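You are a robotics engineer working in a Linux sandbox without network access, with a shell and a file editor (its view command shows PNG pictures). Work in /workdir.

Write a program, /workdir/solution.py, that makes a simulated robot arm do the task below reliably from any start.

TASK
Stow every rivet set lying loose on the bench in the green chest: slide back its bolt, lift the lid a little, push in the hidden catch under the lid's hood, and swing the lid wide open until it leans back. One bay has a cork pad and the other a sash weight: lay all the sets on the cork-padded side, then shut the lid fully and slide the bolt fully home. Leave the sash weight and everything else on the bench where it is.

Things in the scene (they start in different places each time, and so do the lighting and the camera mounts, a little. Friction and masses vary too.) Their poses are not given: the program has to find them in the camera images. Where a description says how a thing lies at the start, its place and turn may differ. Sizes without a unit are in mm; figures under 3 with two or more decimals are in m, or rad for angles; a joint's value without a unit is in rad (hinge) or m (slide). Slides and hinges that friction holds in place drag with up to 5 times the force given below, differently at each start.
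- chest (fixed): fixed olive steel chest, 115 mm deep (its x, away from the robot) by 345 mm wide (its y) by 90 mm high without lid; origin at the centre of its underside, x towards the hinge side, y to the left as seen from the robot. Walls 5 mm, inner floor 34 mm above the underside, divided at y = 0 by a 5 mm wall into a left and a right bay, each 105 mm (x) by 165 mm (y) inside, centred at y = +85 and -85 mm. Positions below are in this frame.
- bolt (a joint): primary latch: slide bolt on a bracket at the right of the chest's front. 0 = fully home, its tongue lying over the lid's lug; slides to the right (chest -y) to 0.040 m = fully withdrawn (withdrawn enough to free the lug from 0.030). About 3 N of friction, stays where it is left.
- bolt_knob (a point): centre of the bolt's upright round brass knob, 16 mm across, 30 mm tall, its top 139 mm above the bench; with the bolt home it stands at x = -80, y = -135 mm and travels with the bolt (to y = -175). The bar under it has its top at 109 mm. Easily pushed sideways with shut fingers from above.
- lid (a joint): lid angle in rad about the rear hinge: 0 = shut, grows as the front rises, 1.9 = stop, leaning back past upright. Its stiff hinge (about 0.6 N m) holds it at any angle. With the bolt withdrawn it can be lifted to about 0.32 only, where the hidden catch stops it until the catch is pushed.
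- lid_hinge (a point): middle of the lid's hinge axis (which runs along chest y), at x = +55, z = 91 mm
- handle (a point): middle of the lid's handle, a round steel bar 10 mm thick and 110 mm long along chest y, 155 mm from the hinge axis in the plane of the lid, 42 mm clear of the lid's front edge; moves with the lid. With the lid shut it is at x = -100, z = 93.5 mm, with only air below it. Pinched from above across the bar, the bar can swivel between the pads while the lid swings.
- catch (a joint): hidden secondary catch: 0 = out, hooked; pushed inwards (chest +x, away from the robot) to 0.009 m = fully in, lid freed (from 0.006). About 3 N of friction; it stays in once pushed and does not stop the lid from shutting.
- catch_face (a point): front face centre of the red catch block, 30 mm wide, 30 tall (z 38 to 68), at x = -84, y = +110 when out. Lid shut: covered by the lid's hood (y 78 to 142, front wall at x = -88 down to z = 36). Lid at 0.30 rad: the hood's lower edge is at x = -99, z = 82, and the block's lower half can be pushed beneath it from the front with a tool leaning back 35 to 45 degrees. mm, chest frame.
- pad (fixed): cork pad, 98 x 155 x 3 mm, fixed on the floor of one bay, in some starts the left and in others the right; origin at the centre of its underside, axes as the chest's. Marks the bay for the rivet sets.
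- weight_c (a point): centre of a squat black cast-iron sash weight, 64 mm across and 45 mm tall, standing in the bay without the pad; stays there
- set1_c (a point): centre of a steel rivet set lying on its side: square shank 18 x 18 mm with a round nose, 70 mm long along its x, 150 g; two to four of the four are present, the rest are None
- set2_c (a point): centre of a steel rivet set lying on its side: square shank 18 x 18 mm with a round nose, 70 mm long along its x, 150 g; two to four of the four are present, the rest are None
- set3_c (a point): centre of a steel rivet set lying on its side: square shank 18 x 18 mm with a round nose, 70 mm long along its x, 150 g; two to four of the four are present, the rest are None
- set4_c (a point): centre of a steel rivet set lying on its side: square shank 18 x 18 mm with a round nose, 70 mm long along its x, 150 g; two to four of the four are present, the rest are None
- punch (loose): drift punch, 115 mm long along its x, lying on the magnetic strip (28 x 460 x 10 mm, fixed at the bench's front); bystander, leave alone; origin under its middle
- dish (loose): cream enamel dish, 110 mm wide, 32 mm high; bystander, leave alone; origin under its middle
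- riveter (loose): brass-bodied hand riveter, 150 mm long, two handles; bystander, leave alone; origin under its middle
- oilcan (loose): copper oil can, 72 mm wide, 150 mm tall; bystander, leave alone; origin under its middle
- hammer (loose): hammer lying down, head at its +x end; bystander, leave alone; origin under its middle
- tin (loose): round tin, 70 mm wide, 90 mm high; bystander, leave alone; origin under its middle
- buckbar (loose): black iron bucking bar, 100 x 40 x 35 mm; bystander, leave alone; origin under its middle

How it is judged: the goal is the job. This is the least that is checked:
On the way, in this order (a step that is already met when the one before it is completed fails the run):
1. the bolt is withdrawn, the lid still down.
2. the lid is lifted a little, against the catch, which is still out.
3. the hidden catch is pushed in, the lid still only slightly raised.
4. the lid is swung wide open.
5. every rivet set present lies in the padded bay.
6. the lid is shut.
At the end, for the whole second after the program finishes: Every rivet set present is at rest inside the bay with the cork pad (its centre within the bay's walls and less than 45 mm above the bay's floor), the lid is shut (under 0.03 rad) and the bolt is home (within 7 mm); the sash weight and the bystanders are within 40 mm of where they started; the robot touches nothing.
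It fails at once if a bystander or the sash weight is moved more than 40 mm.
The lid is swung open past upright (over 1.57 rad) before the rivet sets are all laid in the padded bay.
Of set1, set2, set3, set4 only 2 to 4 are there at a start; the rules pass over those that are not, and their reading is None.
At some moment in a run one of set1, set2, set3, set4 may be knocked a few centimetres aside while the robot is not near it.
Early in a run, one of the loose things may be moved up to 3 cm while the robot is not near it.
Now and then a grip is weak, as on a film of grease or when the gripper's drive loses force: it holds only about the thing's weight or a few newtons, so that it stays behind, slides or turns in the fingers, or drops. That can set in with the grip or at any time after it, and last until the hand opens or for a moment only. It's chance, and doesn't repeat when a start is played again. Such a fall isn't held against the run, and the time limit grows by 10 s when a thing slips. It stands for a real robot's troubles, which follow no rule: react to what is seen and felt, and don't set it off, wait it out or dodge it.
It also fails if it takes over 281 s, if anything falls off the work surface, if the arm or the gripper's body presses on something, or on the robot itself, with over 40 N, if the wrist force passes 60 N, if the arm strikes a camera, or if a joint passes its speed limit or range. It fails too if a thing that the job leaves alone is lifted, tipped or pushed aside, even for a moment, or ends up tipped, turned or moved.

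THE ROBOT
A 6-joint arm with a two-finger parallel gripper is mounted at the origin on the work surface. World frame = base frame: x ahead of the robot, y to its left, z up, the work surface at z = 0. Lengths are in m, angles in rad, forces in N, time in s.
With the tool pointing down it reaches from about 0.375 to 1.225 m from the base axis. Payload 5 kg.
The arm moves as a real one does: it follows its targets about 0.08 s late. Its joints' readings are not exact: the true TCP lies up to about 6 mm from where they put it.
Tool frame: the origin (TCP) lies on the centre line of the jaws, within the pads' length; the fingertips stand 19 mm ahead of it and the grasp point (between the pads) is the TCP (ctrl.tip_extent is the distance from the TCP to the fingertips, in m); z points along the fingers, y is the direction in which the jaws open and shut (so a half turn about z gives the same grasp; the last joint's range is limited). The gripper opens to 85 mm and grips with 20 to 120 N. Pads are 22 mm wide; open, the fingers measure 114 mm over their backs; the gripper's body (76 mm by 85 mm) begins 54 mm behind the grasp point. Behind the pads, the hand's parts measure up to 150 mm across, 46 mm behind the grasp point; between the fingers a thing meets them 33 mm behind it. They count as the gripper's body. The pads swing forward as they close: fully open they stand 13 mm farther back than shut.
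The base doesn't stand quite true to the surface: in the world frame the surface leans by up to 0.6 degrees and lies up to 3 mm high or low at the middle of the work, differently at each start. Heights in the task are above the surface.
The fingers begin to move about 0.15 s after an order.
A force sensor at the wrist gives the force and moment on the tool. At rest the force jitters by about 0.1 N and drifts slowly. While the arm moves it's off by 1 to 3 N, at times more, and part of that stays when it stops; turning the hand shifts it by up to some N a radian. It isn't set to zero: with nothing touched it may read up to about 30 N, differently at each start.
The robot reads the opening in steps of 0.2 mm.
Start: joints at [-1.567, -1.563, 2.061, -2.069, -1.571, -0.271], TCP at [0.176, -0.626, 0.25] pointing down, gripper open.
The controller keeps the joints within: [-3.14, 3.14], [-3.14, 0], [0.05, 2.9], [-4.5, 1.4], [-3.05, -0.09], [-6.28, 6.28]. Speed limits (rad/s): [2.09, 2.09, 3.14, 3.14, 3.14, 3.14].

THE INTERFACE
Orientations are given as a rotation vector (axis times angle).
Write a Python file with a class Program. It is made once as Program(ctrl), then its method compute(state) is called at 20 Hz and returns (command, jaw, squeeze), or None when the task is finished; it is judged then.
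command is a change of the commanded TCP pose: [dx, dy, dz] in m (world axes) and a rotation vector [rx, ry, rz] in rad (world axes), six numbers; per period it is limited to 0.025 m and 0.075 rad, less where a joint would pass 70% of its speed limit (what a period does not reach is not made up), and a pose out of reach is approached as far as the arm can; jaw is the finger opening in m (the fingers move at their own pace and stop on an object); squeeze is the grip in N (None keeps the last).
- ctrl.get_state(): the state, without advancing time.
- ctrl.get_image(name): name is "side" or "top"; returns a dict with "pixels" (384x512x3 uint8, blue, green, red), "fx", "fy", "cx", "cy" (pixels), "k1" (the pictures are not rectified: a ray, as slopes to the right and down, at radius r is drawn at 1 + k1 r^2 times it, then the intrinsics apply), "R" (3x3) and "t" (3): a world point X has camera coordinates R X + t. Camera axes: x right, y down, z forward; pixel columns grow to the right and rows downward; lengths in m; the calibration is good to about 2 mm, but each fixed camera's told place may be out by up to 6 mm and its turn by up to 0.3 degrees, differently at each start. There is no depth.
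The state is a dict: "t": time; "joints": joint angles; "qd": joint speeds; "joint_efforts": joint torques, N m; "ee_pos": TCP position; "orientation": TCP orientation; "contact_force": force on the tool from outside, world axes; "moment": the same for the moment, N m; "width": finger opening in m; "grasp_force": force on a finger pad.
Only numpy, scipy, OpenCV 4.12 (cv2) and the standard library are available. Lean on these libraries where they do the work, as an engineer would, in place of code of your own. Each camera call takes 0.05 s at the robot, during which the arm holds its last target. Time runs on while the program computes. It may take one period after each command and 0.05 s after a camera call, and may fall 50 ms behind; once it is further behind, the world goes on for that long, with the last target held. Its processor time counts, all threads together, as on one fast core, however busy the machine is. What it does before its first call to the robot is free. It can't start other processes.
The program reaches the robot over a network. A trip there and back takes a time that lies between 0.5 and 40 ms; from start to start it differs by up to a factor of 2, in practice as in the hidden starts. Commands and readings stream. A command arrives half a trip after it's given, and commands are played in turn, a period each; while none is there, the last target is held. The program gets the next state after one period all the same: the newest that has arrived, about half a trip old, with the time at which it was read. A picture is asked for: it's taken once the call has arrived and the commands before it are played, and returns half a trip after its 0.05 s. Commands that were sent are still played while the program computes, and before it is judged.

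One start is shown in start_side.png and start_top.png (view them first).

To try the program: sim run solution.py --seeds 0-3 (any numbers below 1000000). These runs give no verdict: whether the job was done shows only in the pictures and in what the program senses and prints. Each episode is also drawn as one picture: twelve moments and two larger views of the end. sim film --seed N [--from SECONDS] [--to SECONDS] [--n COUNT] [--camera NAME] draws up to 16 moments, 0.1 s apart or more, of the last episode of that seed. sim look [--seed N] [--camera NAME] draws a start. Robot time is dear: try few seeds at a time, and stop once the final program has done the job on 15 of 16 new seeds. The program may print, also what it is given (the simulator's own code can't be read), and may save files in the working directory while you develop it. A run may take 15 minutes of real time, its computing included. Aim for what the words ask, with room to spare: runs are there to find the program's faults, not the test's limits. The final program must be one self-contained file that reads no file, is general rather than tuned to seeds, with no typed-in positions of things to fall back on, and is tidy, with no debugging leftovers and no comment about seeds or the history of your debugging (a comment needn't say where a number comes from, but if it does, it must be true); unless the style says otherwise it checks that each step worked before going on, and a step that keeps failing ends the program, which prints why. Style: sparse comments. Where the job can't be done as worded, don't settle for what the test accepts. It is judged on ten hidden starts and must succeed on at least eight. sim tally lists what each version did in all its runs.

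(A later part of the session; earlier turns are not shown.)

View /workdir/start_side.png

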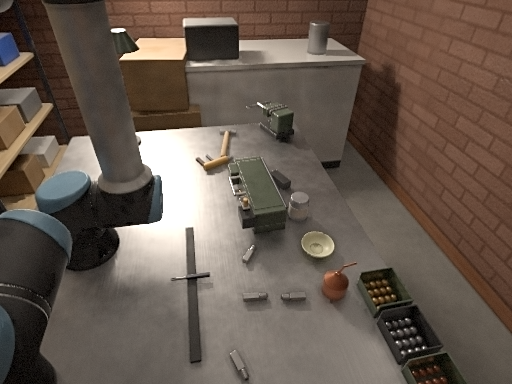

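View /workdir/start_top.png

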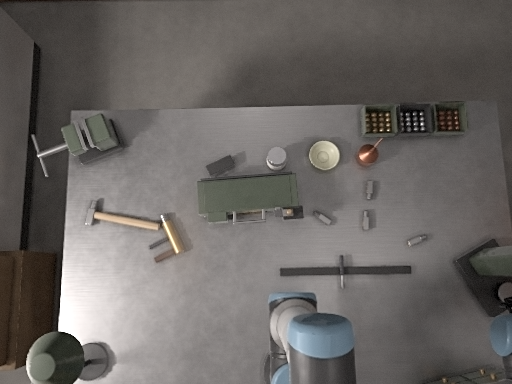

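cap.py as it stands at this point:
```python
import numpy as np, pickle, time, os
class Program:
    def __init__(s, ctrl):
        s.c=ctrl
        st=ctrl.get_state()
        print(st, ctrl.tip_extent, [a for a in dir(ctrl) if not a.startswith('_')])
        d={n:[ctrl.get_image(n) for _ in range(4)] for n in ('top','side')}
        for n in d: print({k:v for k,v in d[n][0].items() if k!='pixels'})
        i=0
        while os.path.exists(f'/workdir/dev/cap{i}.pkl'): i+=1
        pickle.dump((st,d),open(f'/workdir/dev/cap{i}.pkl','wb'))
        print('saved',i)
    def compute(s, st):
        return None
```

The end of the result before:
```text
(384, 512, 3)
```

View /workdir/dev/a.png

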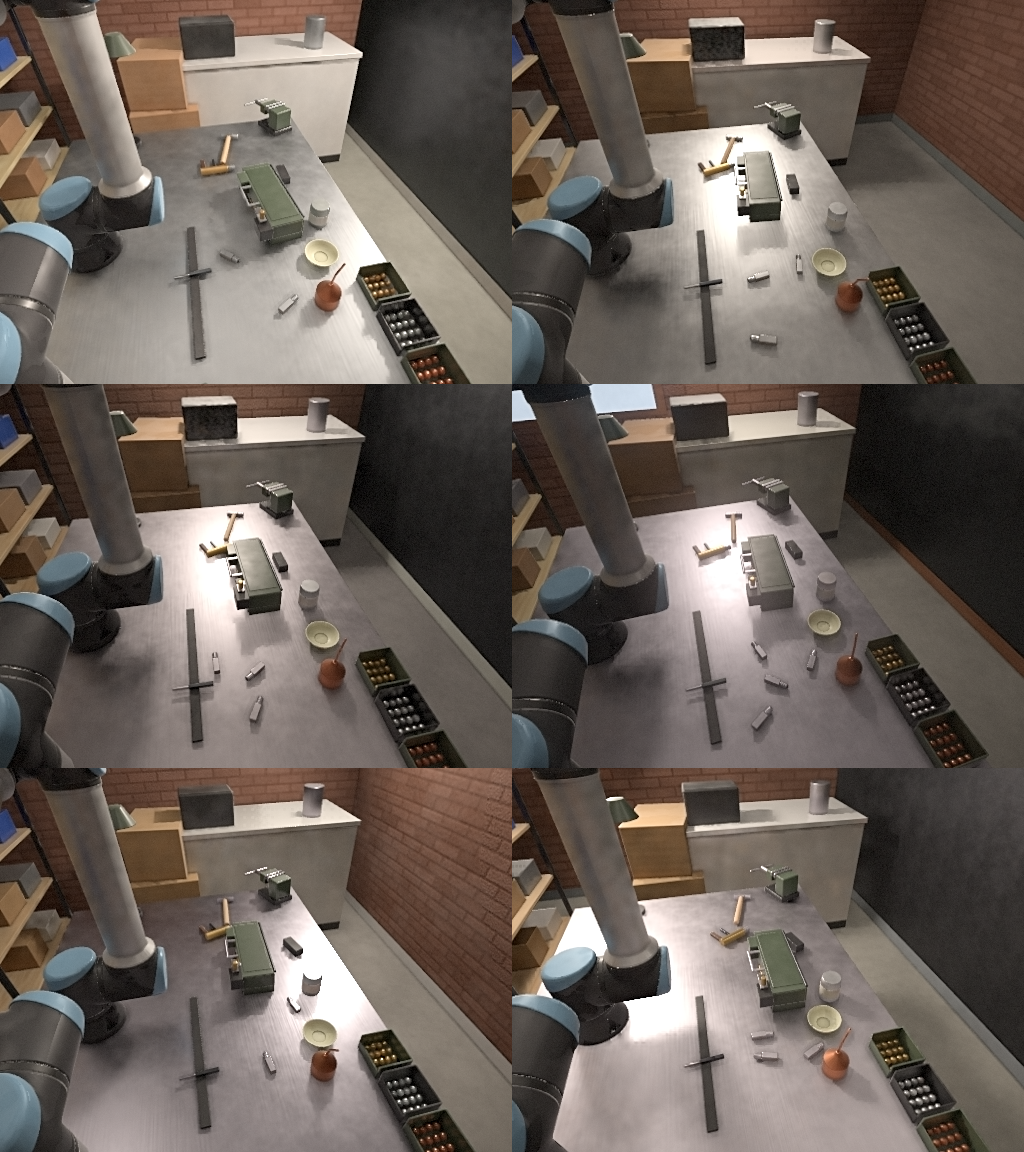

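```bash
cd /workdir; cat > cap.py <<'E'
import numpy as np, pickle, os
class Program:
    def __init__(s, ctrl):
        st=ctrl.get_state()
        d={n:[ctrl.get_image(n) for _ in range(2)] for n in ('top','side')}
        i=0
        while os.path.exists(f'/workdir/dev/cap{i}.pkl'): i+=1
        pickle.dump((st,d),open(f'/workdir/dev/cap{i}.pkl','wb'))
        print('saved',i)
    def compute(s, st):
        return None
E
sim run cap.py --seeds 2-23 | grep -E "seed|saved" | paste - -
cat > dev/u.py <<'E'
import pickle,cv2,numpy as np
def load(i):
    st,d=pickle.load(open(f'/workdir/dev/cap{i}.pkl','rb'))
    out={}
    for n in d:
        c=dict(d[n][0]); c['pixels']=np.mean([x['pixels'] for x in d[n]],0).astype(np.float32); out[n]=c
    return out
def proj(c,P):
    q=P@c['R'].T+c['t']; x=q[...,:2]/q[...,2:]; x=x*(1+c['k1']*(x**2).sum(-1,keepdims=True))
    return x*[c['fx'],c['fy']]+[c['cx'],c['cy']]
def rect(c,x0,x1,y0,y1,z,res):
    X,Y=np.meshgrid(np.arange(x1,x0,-res),np.arange(y1,y0,-res),indexing='ij')
    uv=proj(c,np.stack([X,Y,X*0+z],-1)).astype(np.float32)
    return cv2.remap(c['pixels'],uv,None,cv2.INTER_CUBIC)
def tile(ims,n):
    ims=list(ims)
    while len(ims)%n: ims.append(ims[0]*0)
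    return np.vstack([np.hstack(ims[i:i+n]) for i in range(0,len(ims),n)])
E
cd dev; python3 -c "
from u import *
cv2.imwrite('a.png',tile([rect(load(i)['top'],.35,1.0,-.65,.45,.018,.0022) for i in range(24)],4))"
```

View /workdir/dev/a.png

```text
seed 2: ran (1.6 s)	    saved 2
seed 3: ran (1.63 s)	    saved 4
seed 4: ran (1.59 s)	    saved 5
seed 5: ran (1.63 s)	    saved 3
seed 6: ran (1.58 s)	    saved 6
seed 7: ran (1.58 s)	    saved 7
seed 8: ran (1.59 s)	    saved 8
seed 9: ran (1.63 s)	    saved 9
seed 10: ran (1.62 s)	    saved 10
seed 11: ran (1.62 s)	    saved 12
seed 12: ran (1.62 s)	    saved 11
seed 13: ran (1.61 s)	    saved 13
seed 14: ran (1.61 s)	    saved 14
seed 15: ran (1.62 s)	    saved 15
seed 16: ran (1.64 s)	    saved 16
seed 17: ran (1.61 s)	    saved 17
seed 18: ran (1.62 s)	    saved 18
seed 19: ran (1.59 s)	    saved 19
seed 20: ran (1.63 s)	    saved 20
seed 21: ran (1.59 s)	    saved 21
seed 22: ran (1.65 s)	    saved 22
seed 23: ran (1.63 s)	    saved 23
[ WARN:0@0.344] global loadsave.cpp:1063 imwrite_ Unsupported depth image for selected encoder is fallbacked to CV_8U.
```

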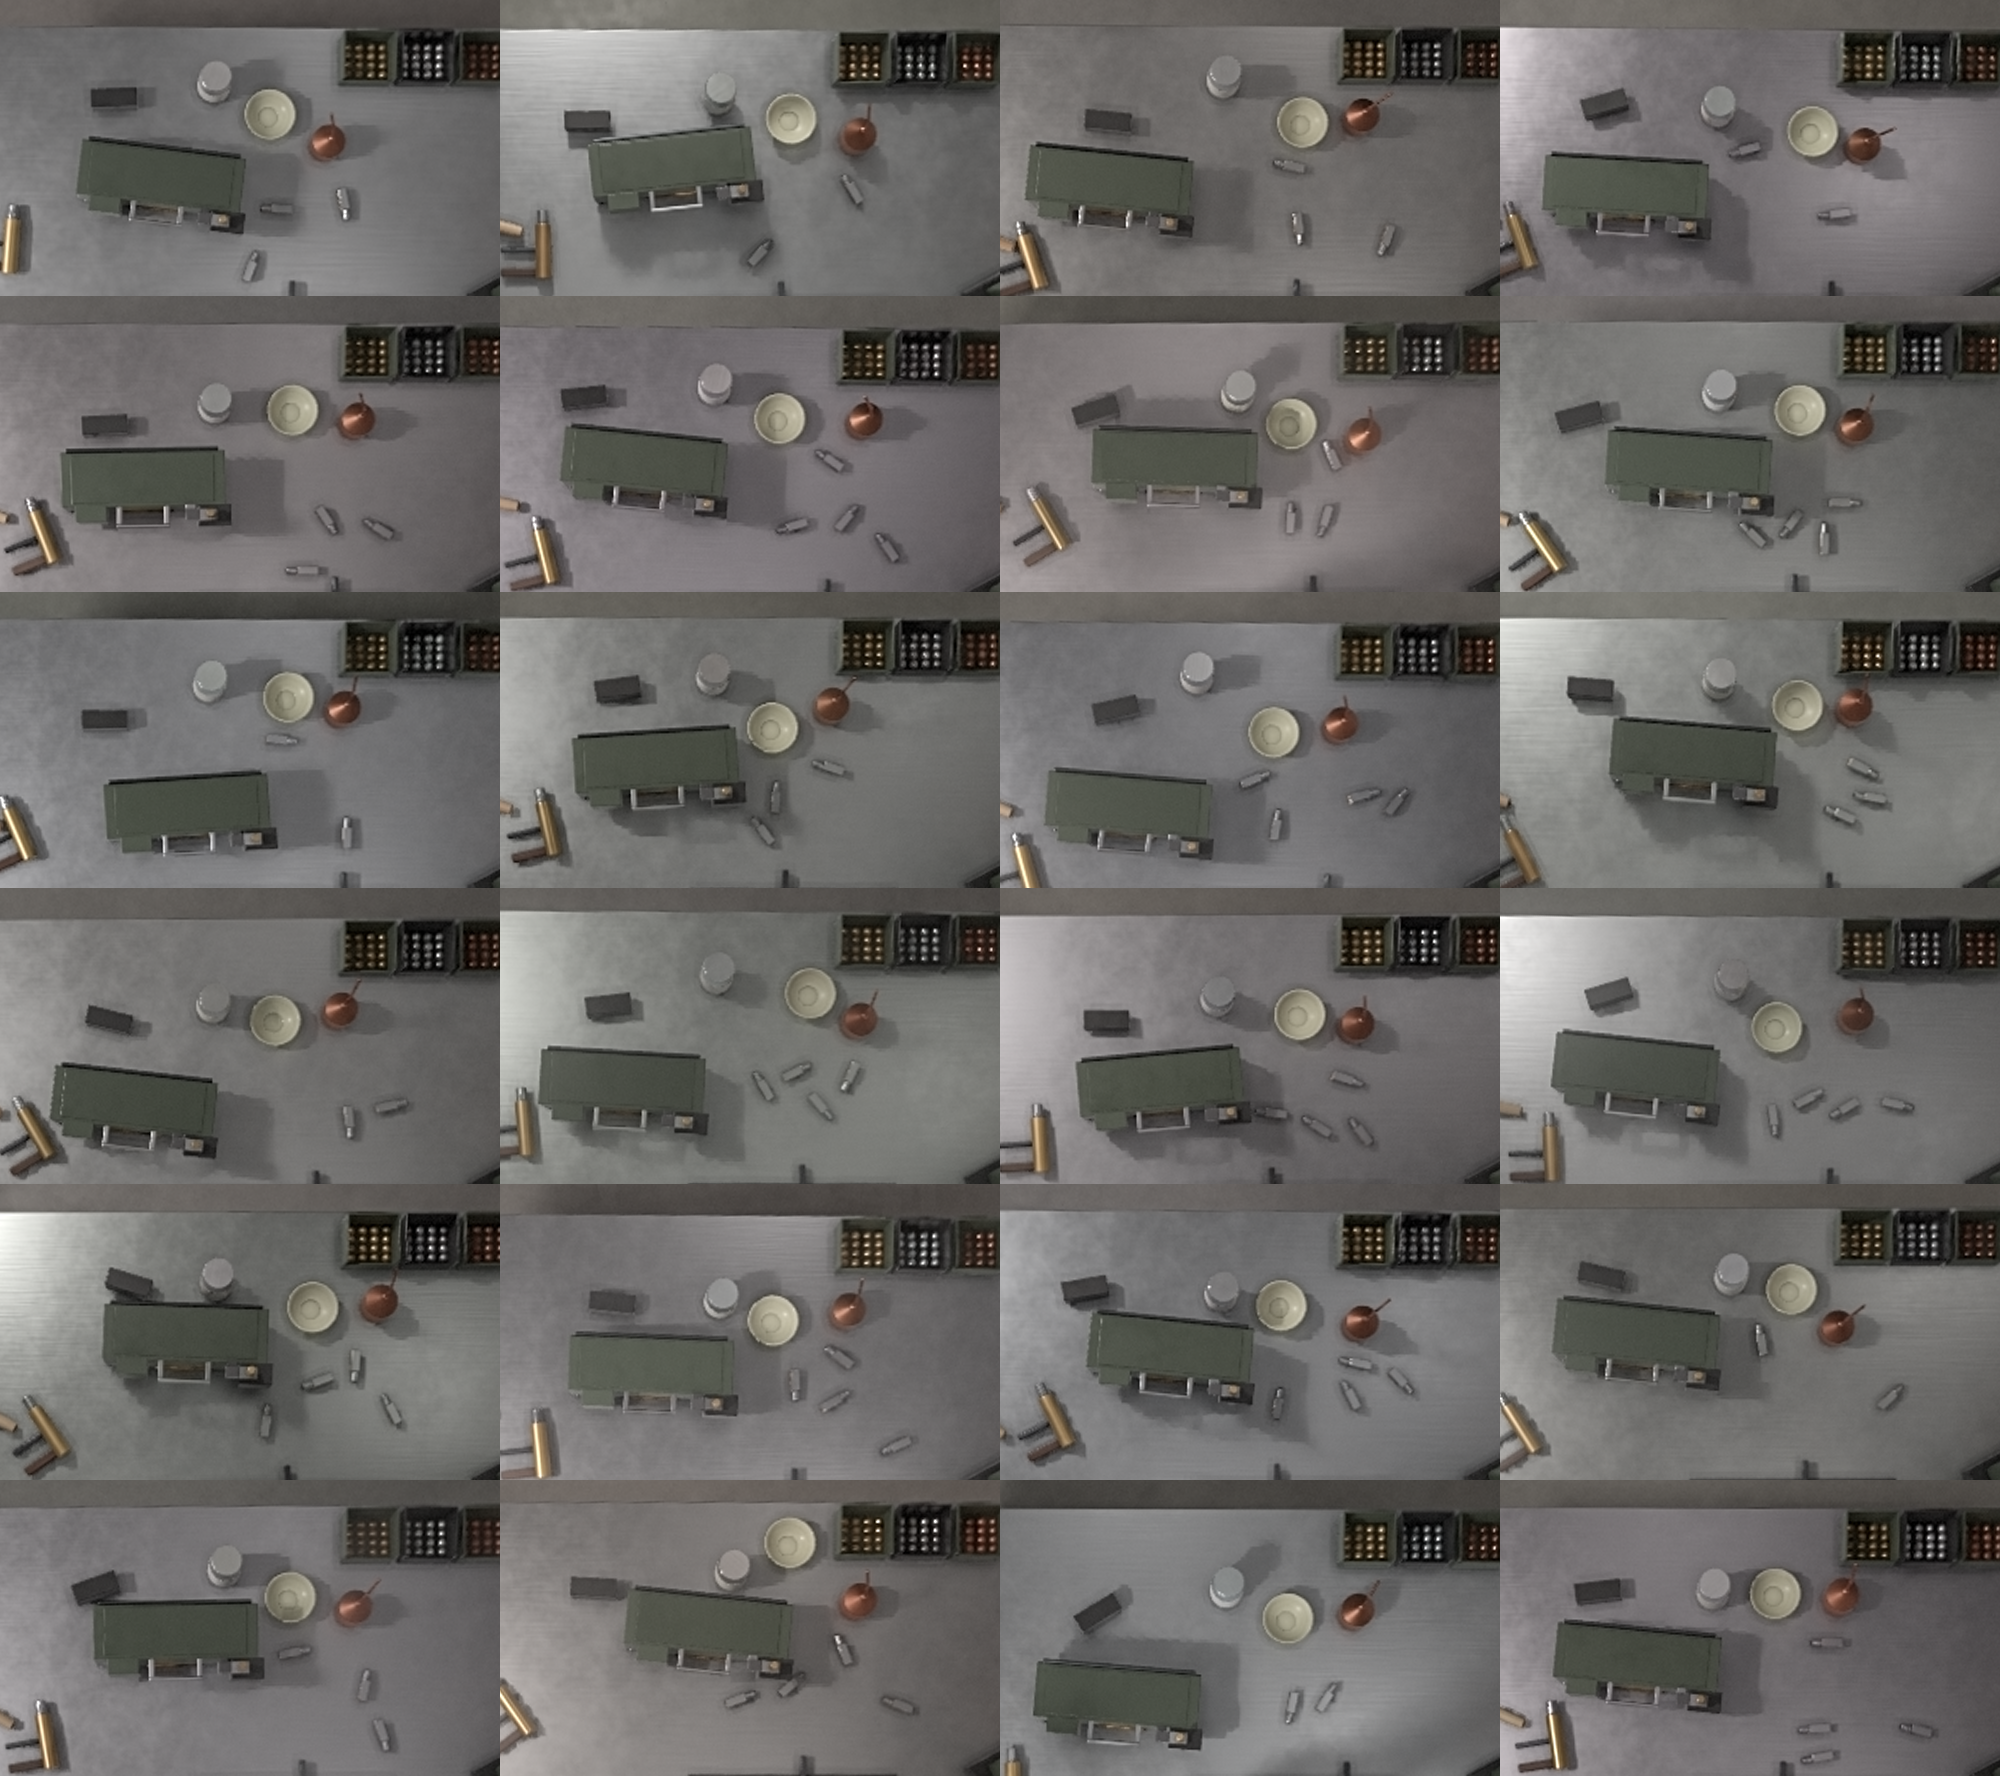

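```bash
cd /workdir/dev; mv cap3.pkl t; mv cap4.pkl cap3.pkl; mv cap5.pkl cap4.pkl; mv t cap5.pkl; mv cap11.pkl t; mv cap12.pkl cap11.pkl; mv t cap12.pkl; python3 -c "
from u import *
cv2.imwrite('a.png',tile([rect(load(i)['side'],.25,.9,-.65,.45,.018,.0022) for i in range(24)],4))
ims=[]
for i in (1,7,9,21):
  c=load(i)
  for n in ('top','side'):
    ims.append(255*(rect(c[n],.48,.78,-.22,.3,.094,.0006).clip(0,255)/255)**.7)
cv2.imwrite('b.png',tile(ims,2))
" 2>/dev/null
```

View /workdir/dev/a.png

View /workdir/dev/b.png

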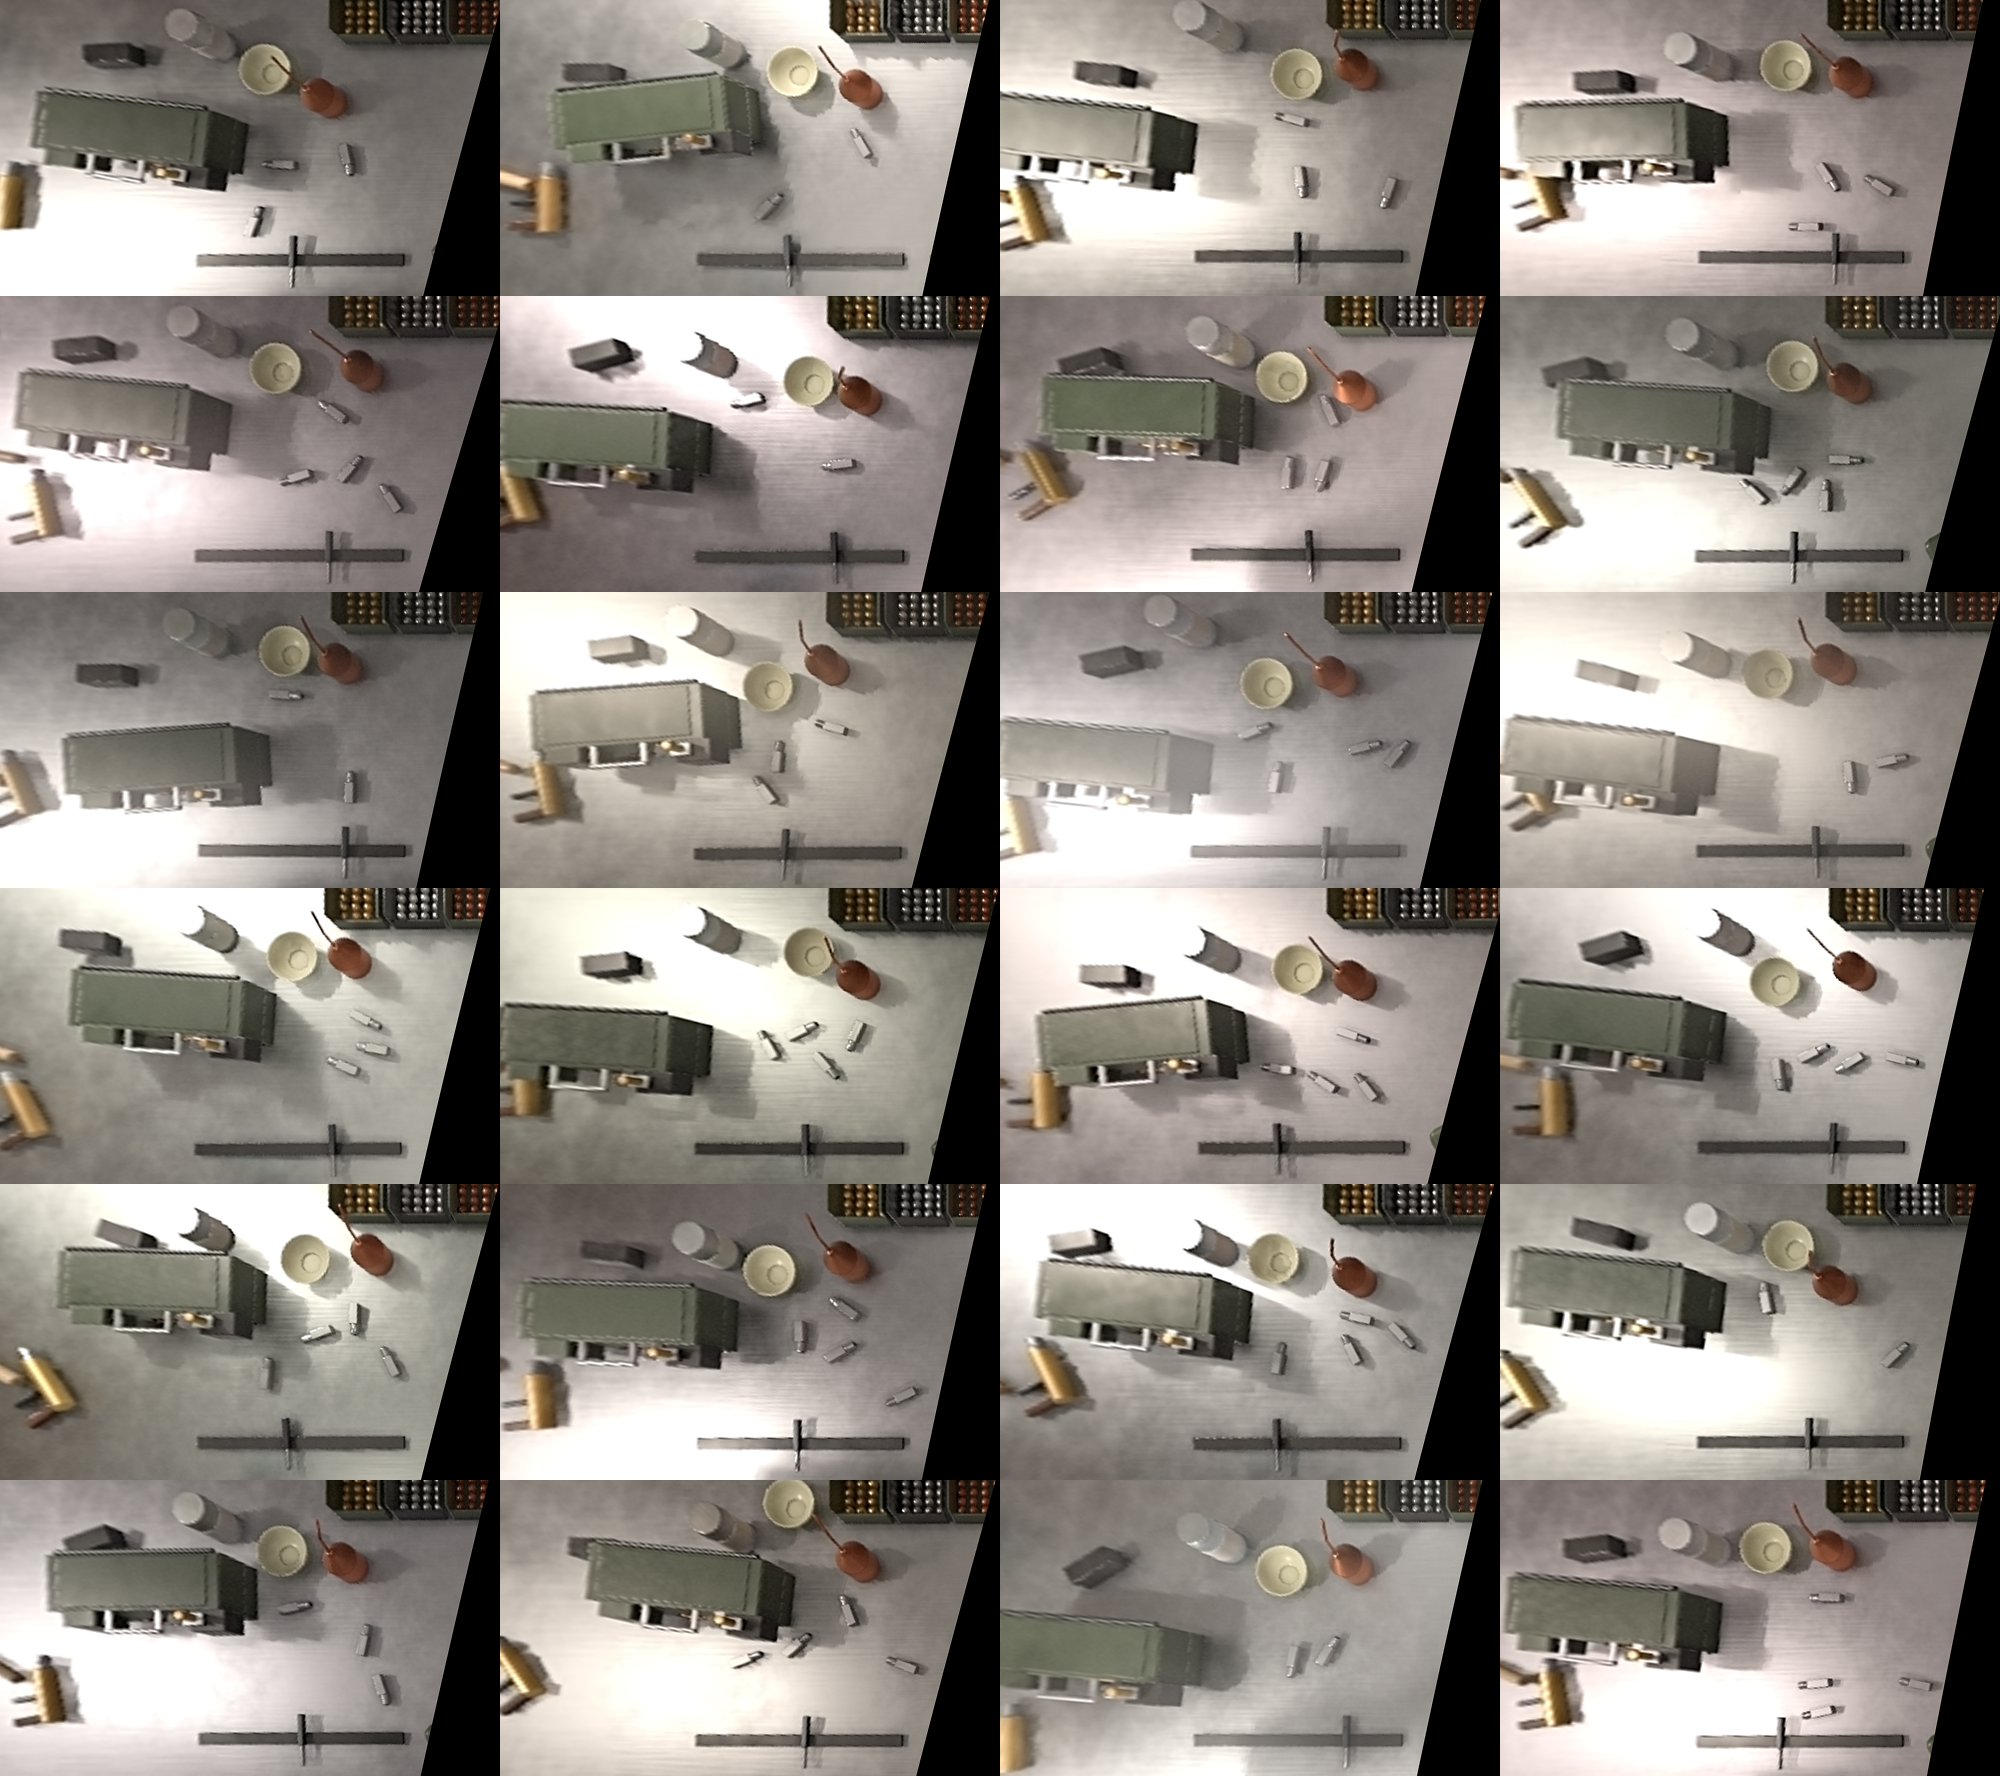

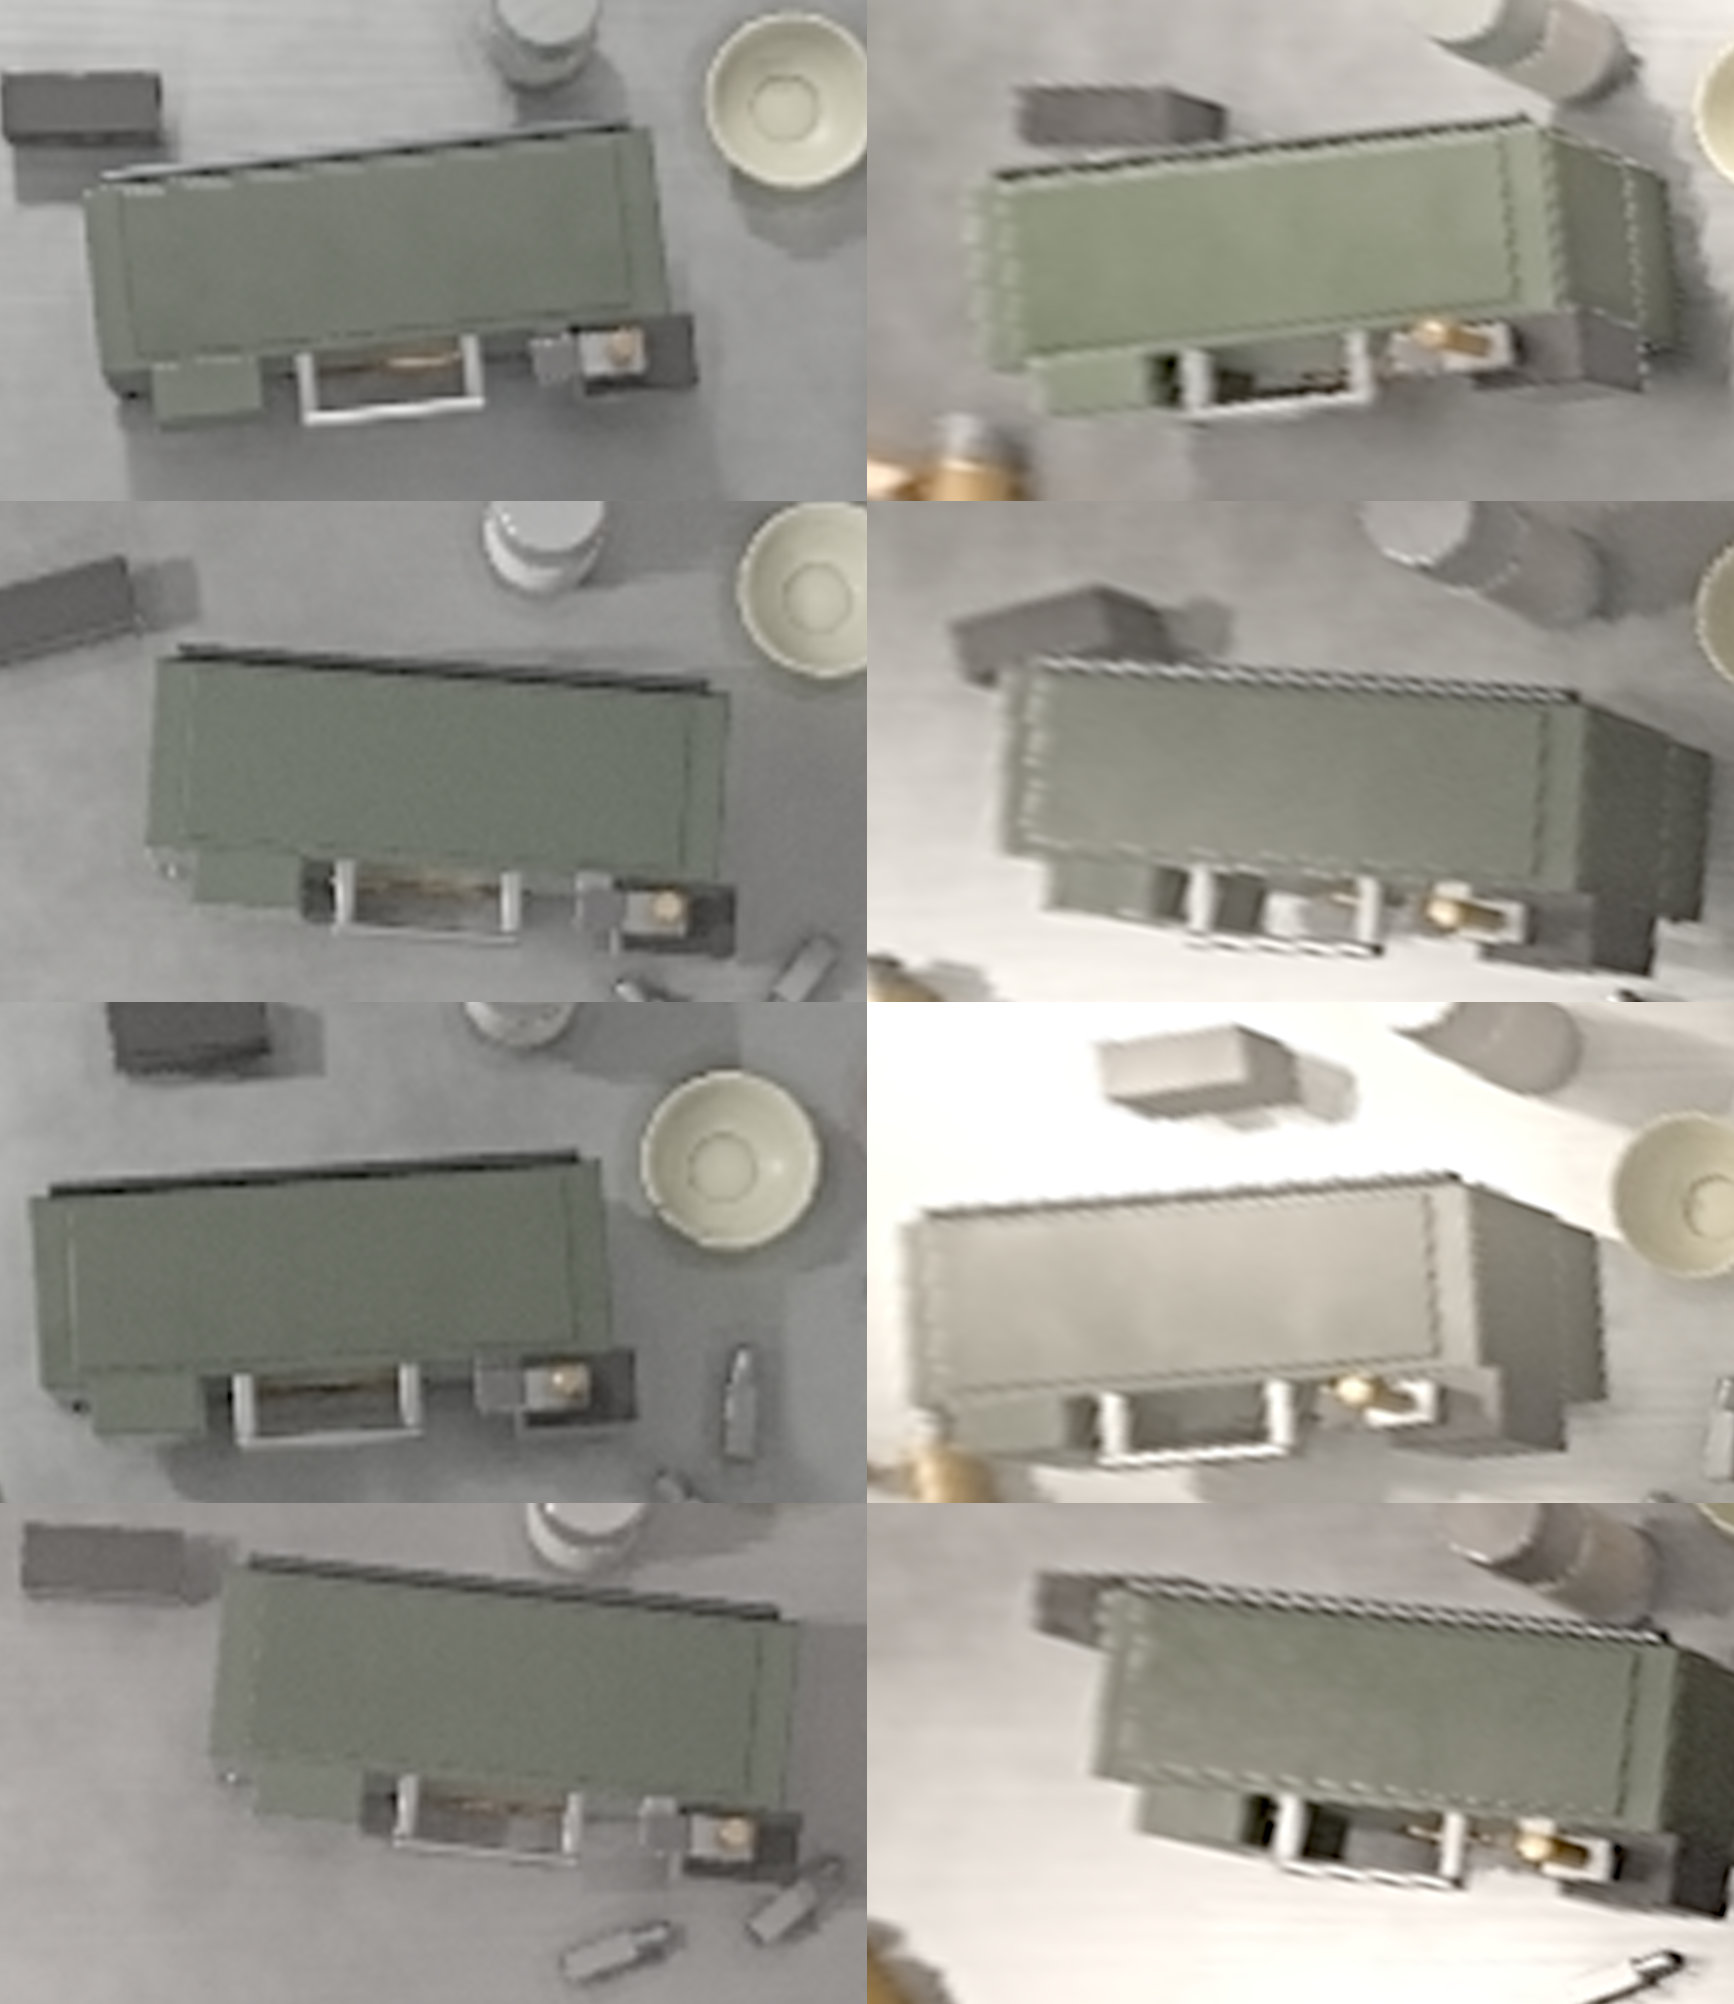

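```bash
cd /workdir/dev; cat > ch.py <<'E'
from u import *
from scipy import optimize, ndimage as ndi
def rot(a): return np.array([[np.cos(a),-np.sin(a),0],[np.sin(a),np.cos(a),0],[0,0,1]])
def coarse(c):
    res=.004
    im=np.log(rect(c,.3,1.05,-.7,.7,.095,res).clip(1,255)+4)
    g=im[...,1]-(im[...,0]+im[...,2])/2; g=np.clip(g-np.median(g),0,.12)
    best=(-1,)
    for a in np.arange(-.7,.71,.035):
        X,Y=np.meshgrid(-np.arange(-55,56)*res,-np.arange(-55,56)*res,indexing='ij')
        u=X*np.cos(a)+Y*np.sin(a); v=-X*np.sin(a)+Y*np.cos(a)
        i=(abs(u)<.0575)&(abs(v)<.1725); o=(abs(u)<.08)&(abs(v)<.195)&~i
        r=cv2.filter2D(g,-1,(i/i.sum()-o/o.sum()*.7).astype(np.float32))
        _,m,_,l=cv2.minMaxLoc(r)
        if m>best[0]: best=(m,1.05-l[1]*res,.7-l[0]*res,a)
    return best
def patch(c,p,z,res=.0005,x=(.13,-.15),y=(.24,-.26)):
    X,Y=np.meshgrid(np.arange(*x,-res),np.arange(*y,-res),indexing='ij')
    P=np.stack([X,Y,X*0+z],-1)@rot(p[2]).T+[p[0],p[1],0]
    return cv2.remap(c['pixels'],proj(c,P).astype(np.float32),None,cv2.INTER_CUBIC)
def refine(c,p):
    L=np.log(c['pixels']+4); g=L[...,1]-(L[...,0]+L[...,2])/2
    segs=[((-.05,.1725),(.05,.1725),(0,1)),((-.05,-.1725),(.05,-.1725),(0,-1)),((.0575,-.15),(.0575,.15),(1,0)),((-.0575,-.16),(-.0575,.07),(-1,0)),((-.088,.082),(-.088,.138),(-1,0))]
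    P=[];N=[]
    for a,b,n in segs:
        k=int(np.hypot(*np.subtract(a,b))/.003); P+=list(np.linspace(a,b,k)); N+=[n]*k
    P=np.c_[P,np.full(len(P),.095)];N=np.c_[N,np.zeros(len(N))]
    def f(p):
        s=lambda Q: ndi.map_coordinates(g,proj(c,Q@rot(p[2]).T+[p[0],p[1],0]).T[::-1],order=1)
        return -sum((s(P-N*d)-s(P+N*d)).mean() for d in (.002,.004))
    return optimize.minimize(f,p,method='Nelder-Mead',options=dict(initial_simplex=np.vstack([p,p+np.diag([.004,.004,.02])]),xatol=1e-4)).x
if __name__=='__main__':
    acc={'top':[],'side':[]};ps=[]
    for i in range(24):
        c=load(i); b=coarse(c['top']); p=refine(c['top'],np.array(b[1:])); print(i,np.round(b,3),p.round(4)); ps.append(p)
        for n in acc: acc[n].append(patch(c[n],p,.095))
    np.save('ps.npy',ps)
    im=np.vstack([255*(np.mean(acc[n],0)/255)**.7 for n in acc])
    im=cv2.resize(im,None,fx=1.5,fy=1.5)
    for y in range(-250,241,50): cv2.putText(im,str(y),(int((240-y)*3),15),0,.5,(0,0,255)); cv2.line(im,(int((240-y)*3),0),(int((240-y)*3),30),(0,0,255))
    for x in range(-140,131,20): cv2.putText(im,str(x),(0,int((130-x)*3)),0,.5,(0,0,255));cv2.line(im,(0,int((130-x)*3)),(50,int((130-x)*3)),(0,0,255))
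    cv2.imwrite('a.png',im)
E
python3 ch.py 2>/dev/null; python3 -c "
from u import *
c=load(0);cv2.imwrite('b.png',cv2.resize(c['top']['pixels'][200:384,380:512]*1.5,None,fx=5,fy=5))" 2>/dev/null
```

View /workdir/dev/a.png

View /workdir/dev/b.png

```text
0 [ 0.081  0.602  0.096 -0.14 ] [ 0.6022  0.0947 -0.1198]
1 [0.066 0.63  0.076 0.105] [0.6327 0.0746 0.1096]
2 [ 0.077  0.594  0.204 -0.105] [ 0.5926  0.2025 -0.1006]
3 [0.091 0.586 0.132 0.035] [0.589  0.1317 0.0226]
4 [ 0.095  0.622  0.132 -0.105] [ 0.6248  0.1307 -0.1047]
5 [ 0.096  0.578  0.168 -0.07 ] [ 0.5795  0.1686 -0.057 ]
6 [ 0.083  0.63   0.068 -0.035] [ 0.6301  0.0669 -0.0249]
7 [ 0.07   0.622  0.036 -0.07 ] [ 0.6215  0.037  -0.0649]
8 [0.089 0.522 0.044 0.07 ] [0.5228 0.0422 0.0668]
9 [0.07  0.618 0.108 0.07 ] [0.6202 0.1072 0.0653]
10 [ 0.075  0.526  0.164 -0.105] [ 0.5256  0.1634 -0.0854]
11 [ 0.078  0.522  0.152 -0.105] [ 0.5246  0.152  -0.1106]
12 [ 0.062  0.634  0.028 -0.07 ] [ 0.634   0.0291 -0.0783]
13 [ 0.046  0.566  0.176 -0.07 ] [ 0.5684  0.1774 -0.0548]
14 [0.088 0.562 0.1   0.105] [0.5655 0.0988 0.0919]
15 [ 0.052  0.594  0.148 -0.105] [ 0.5947  0.1474 -0.1061]
16 [ 0.057  0.654  0.044 -0.035] [ 0.6576  0.0435 -0.0308]
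17 [ 0.076  0.59   0.116 -0.035] [ 0.591   0.1167 -0.034 ]
18 [ 0.076  0.626  0.076 -0.105] [ 0.6286  0.0756 -0.0996]
19 [ 0.064  0.658  0.148 -0.105] [ 0.6573  0.1465 -0.0997]
20 [0.088 0.654 0.068 0.   ] [0.6542 0.0658 0.0106]
21 [ 0.071  0.67  -0.004 -0.105] [ 0.6711 -0.0038 -0.0976]
22 [ 0.08   0.518  0.188 -0.07 ] [ 0.5177  0.1872 -0.0777]
23 [ 0.096  0.598  0.144 -0.105] [ 0.5986  0.1441 -0.0945]
```

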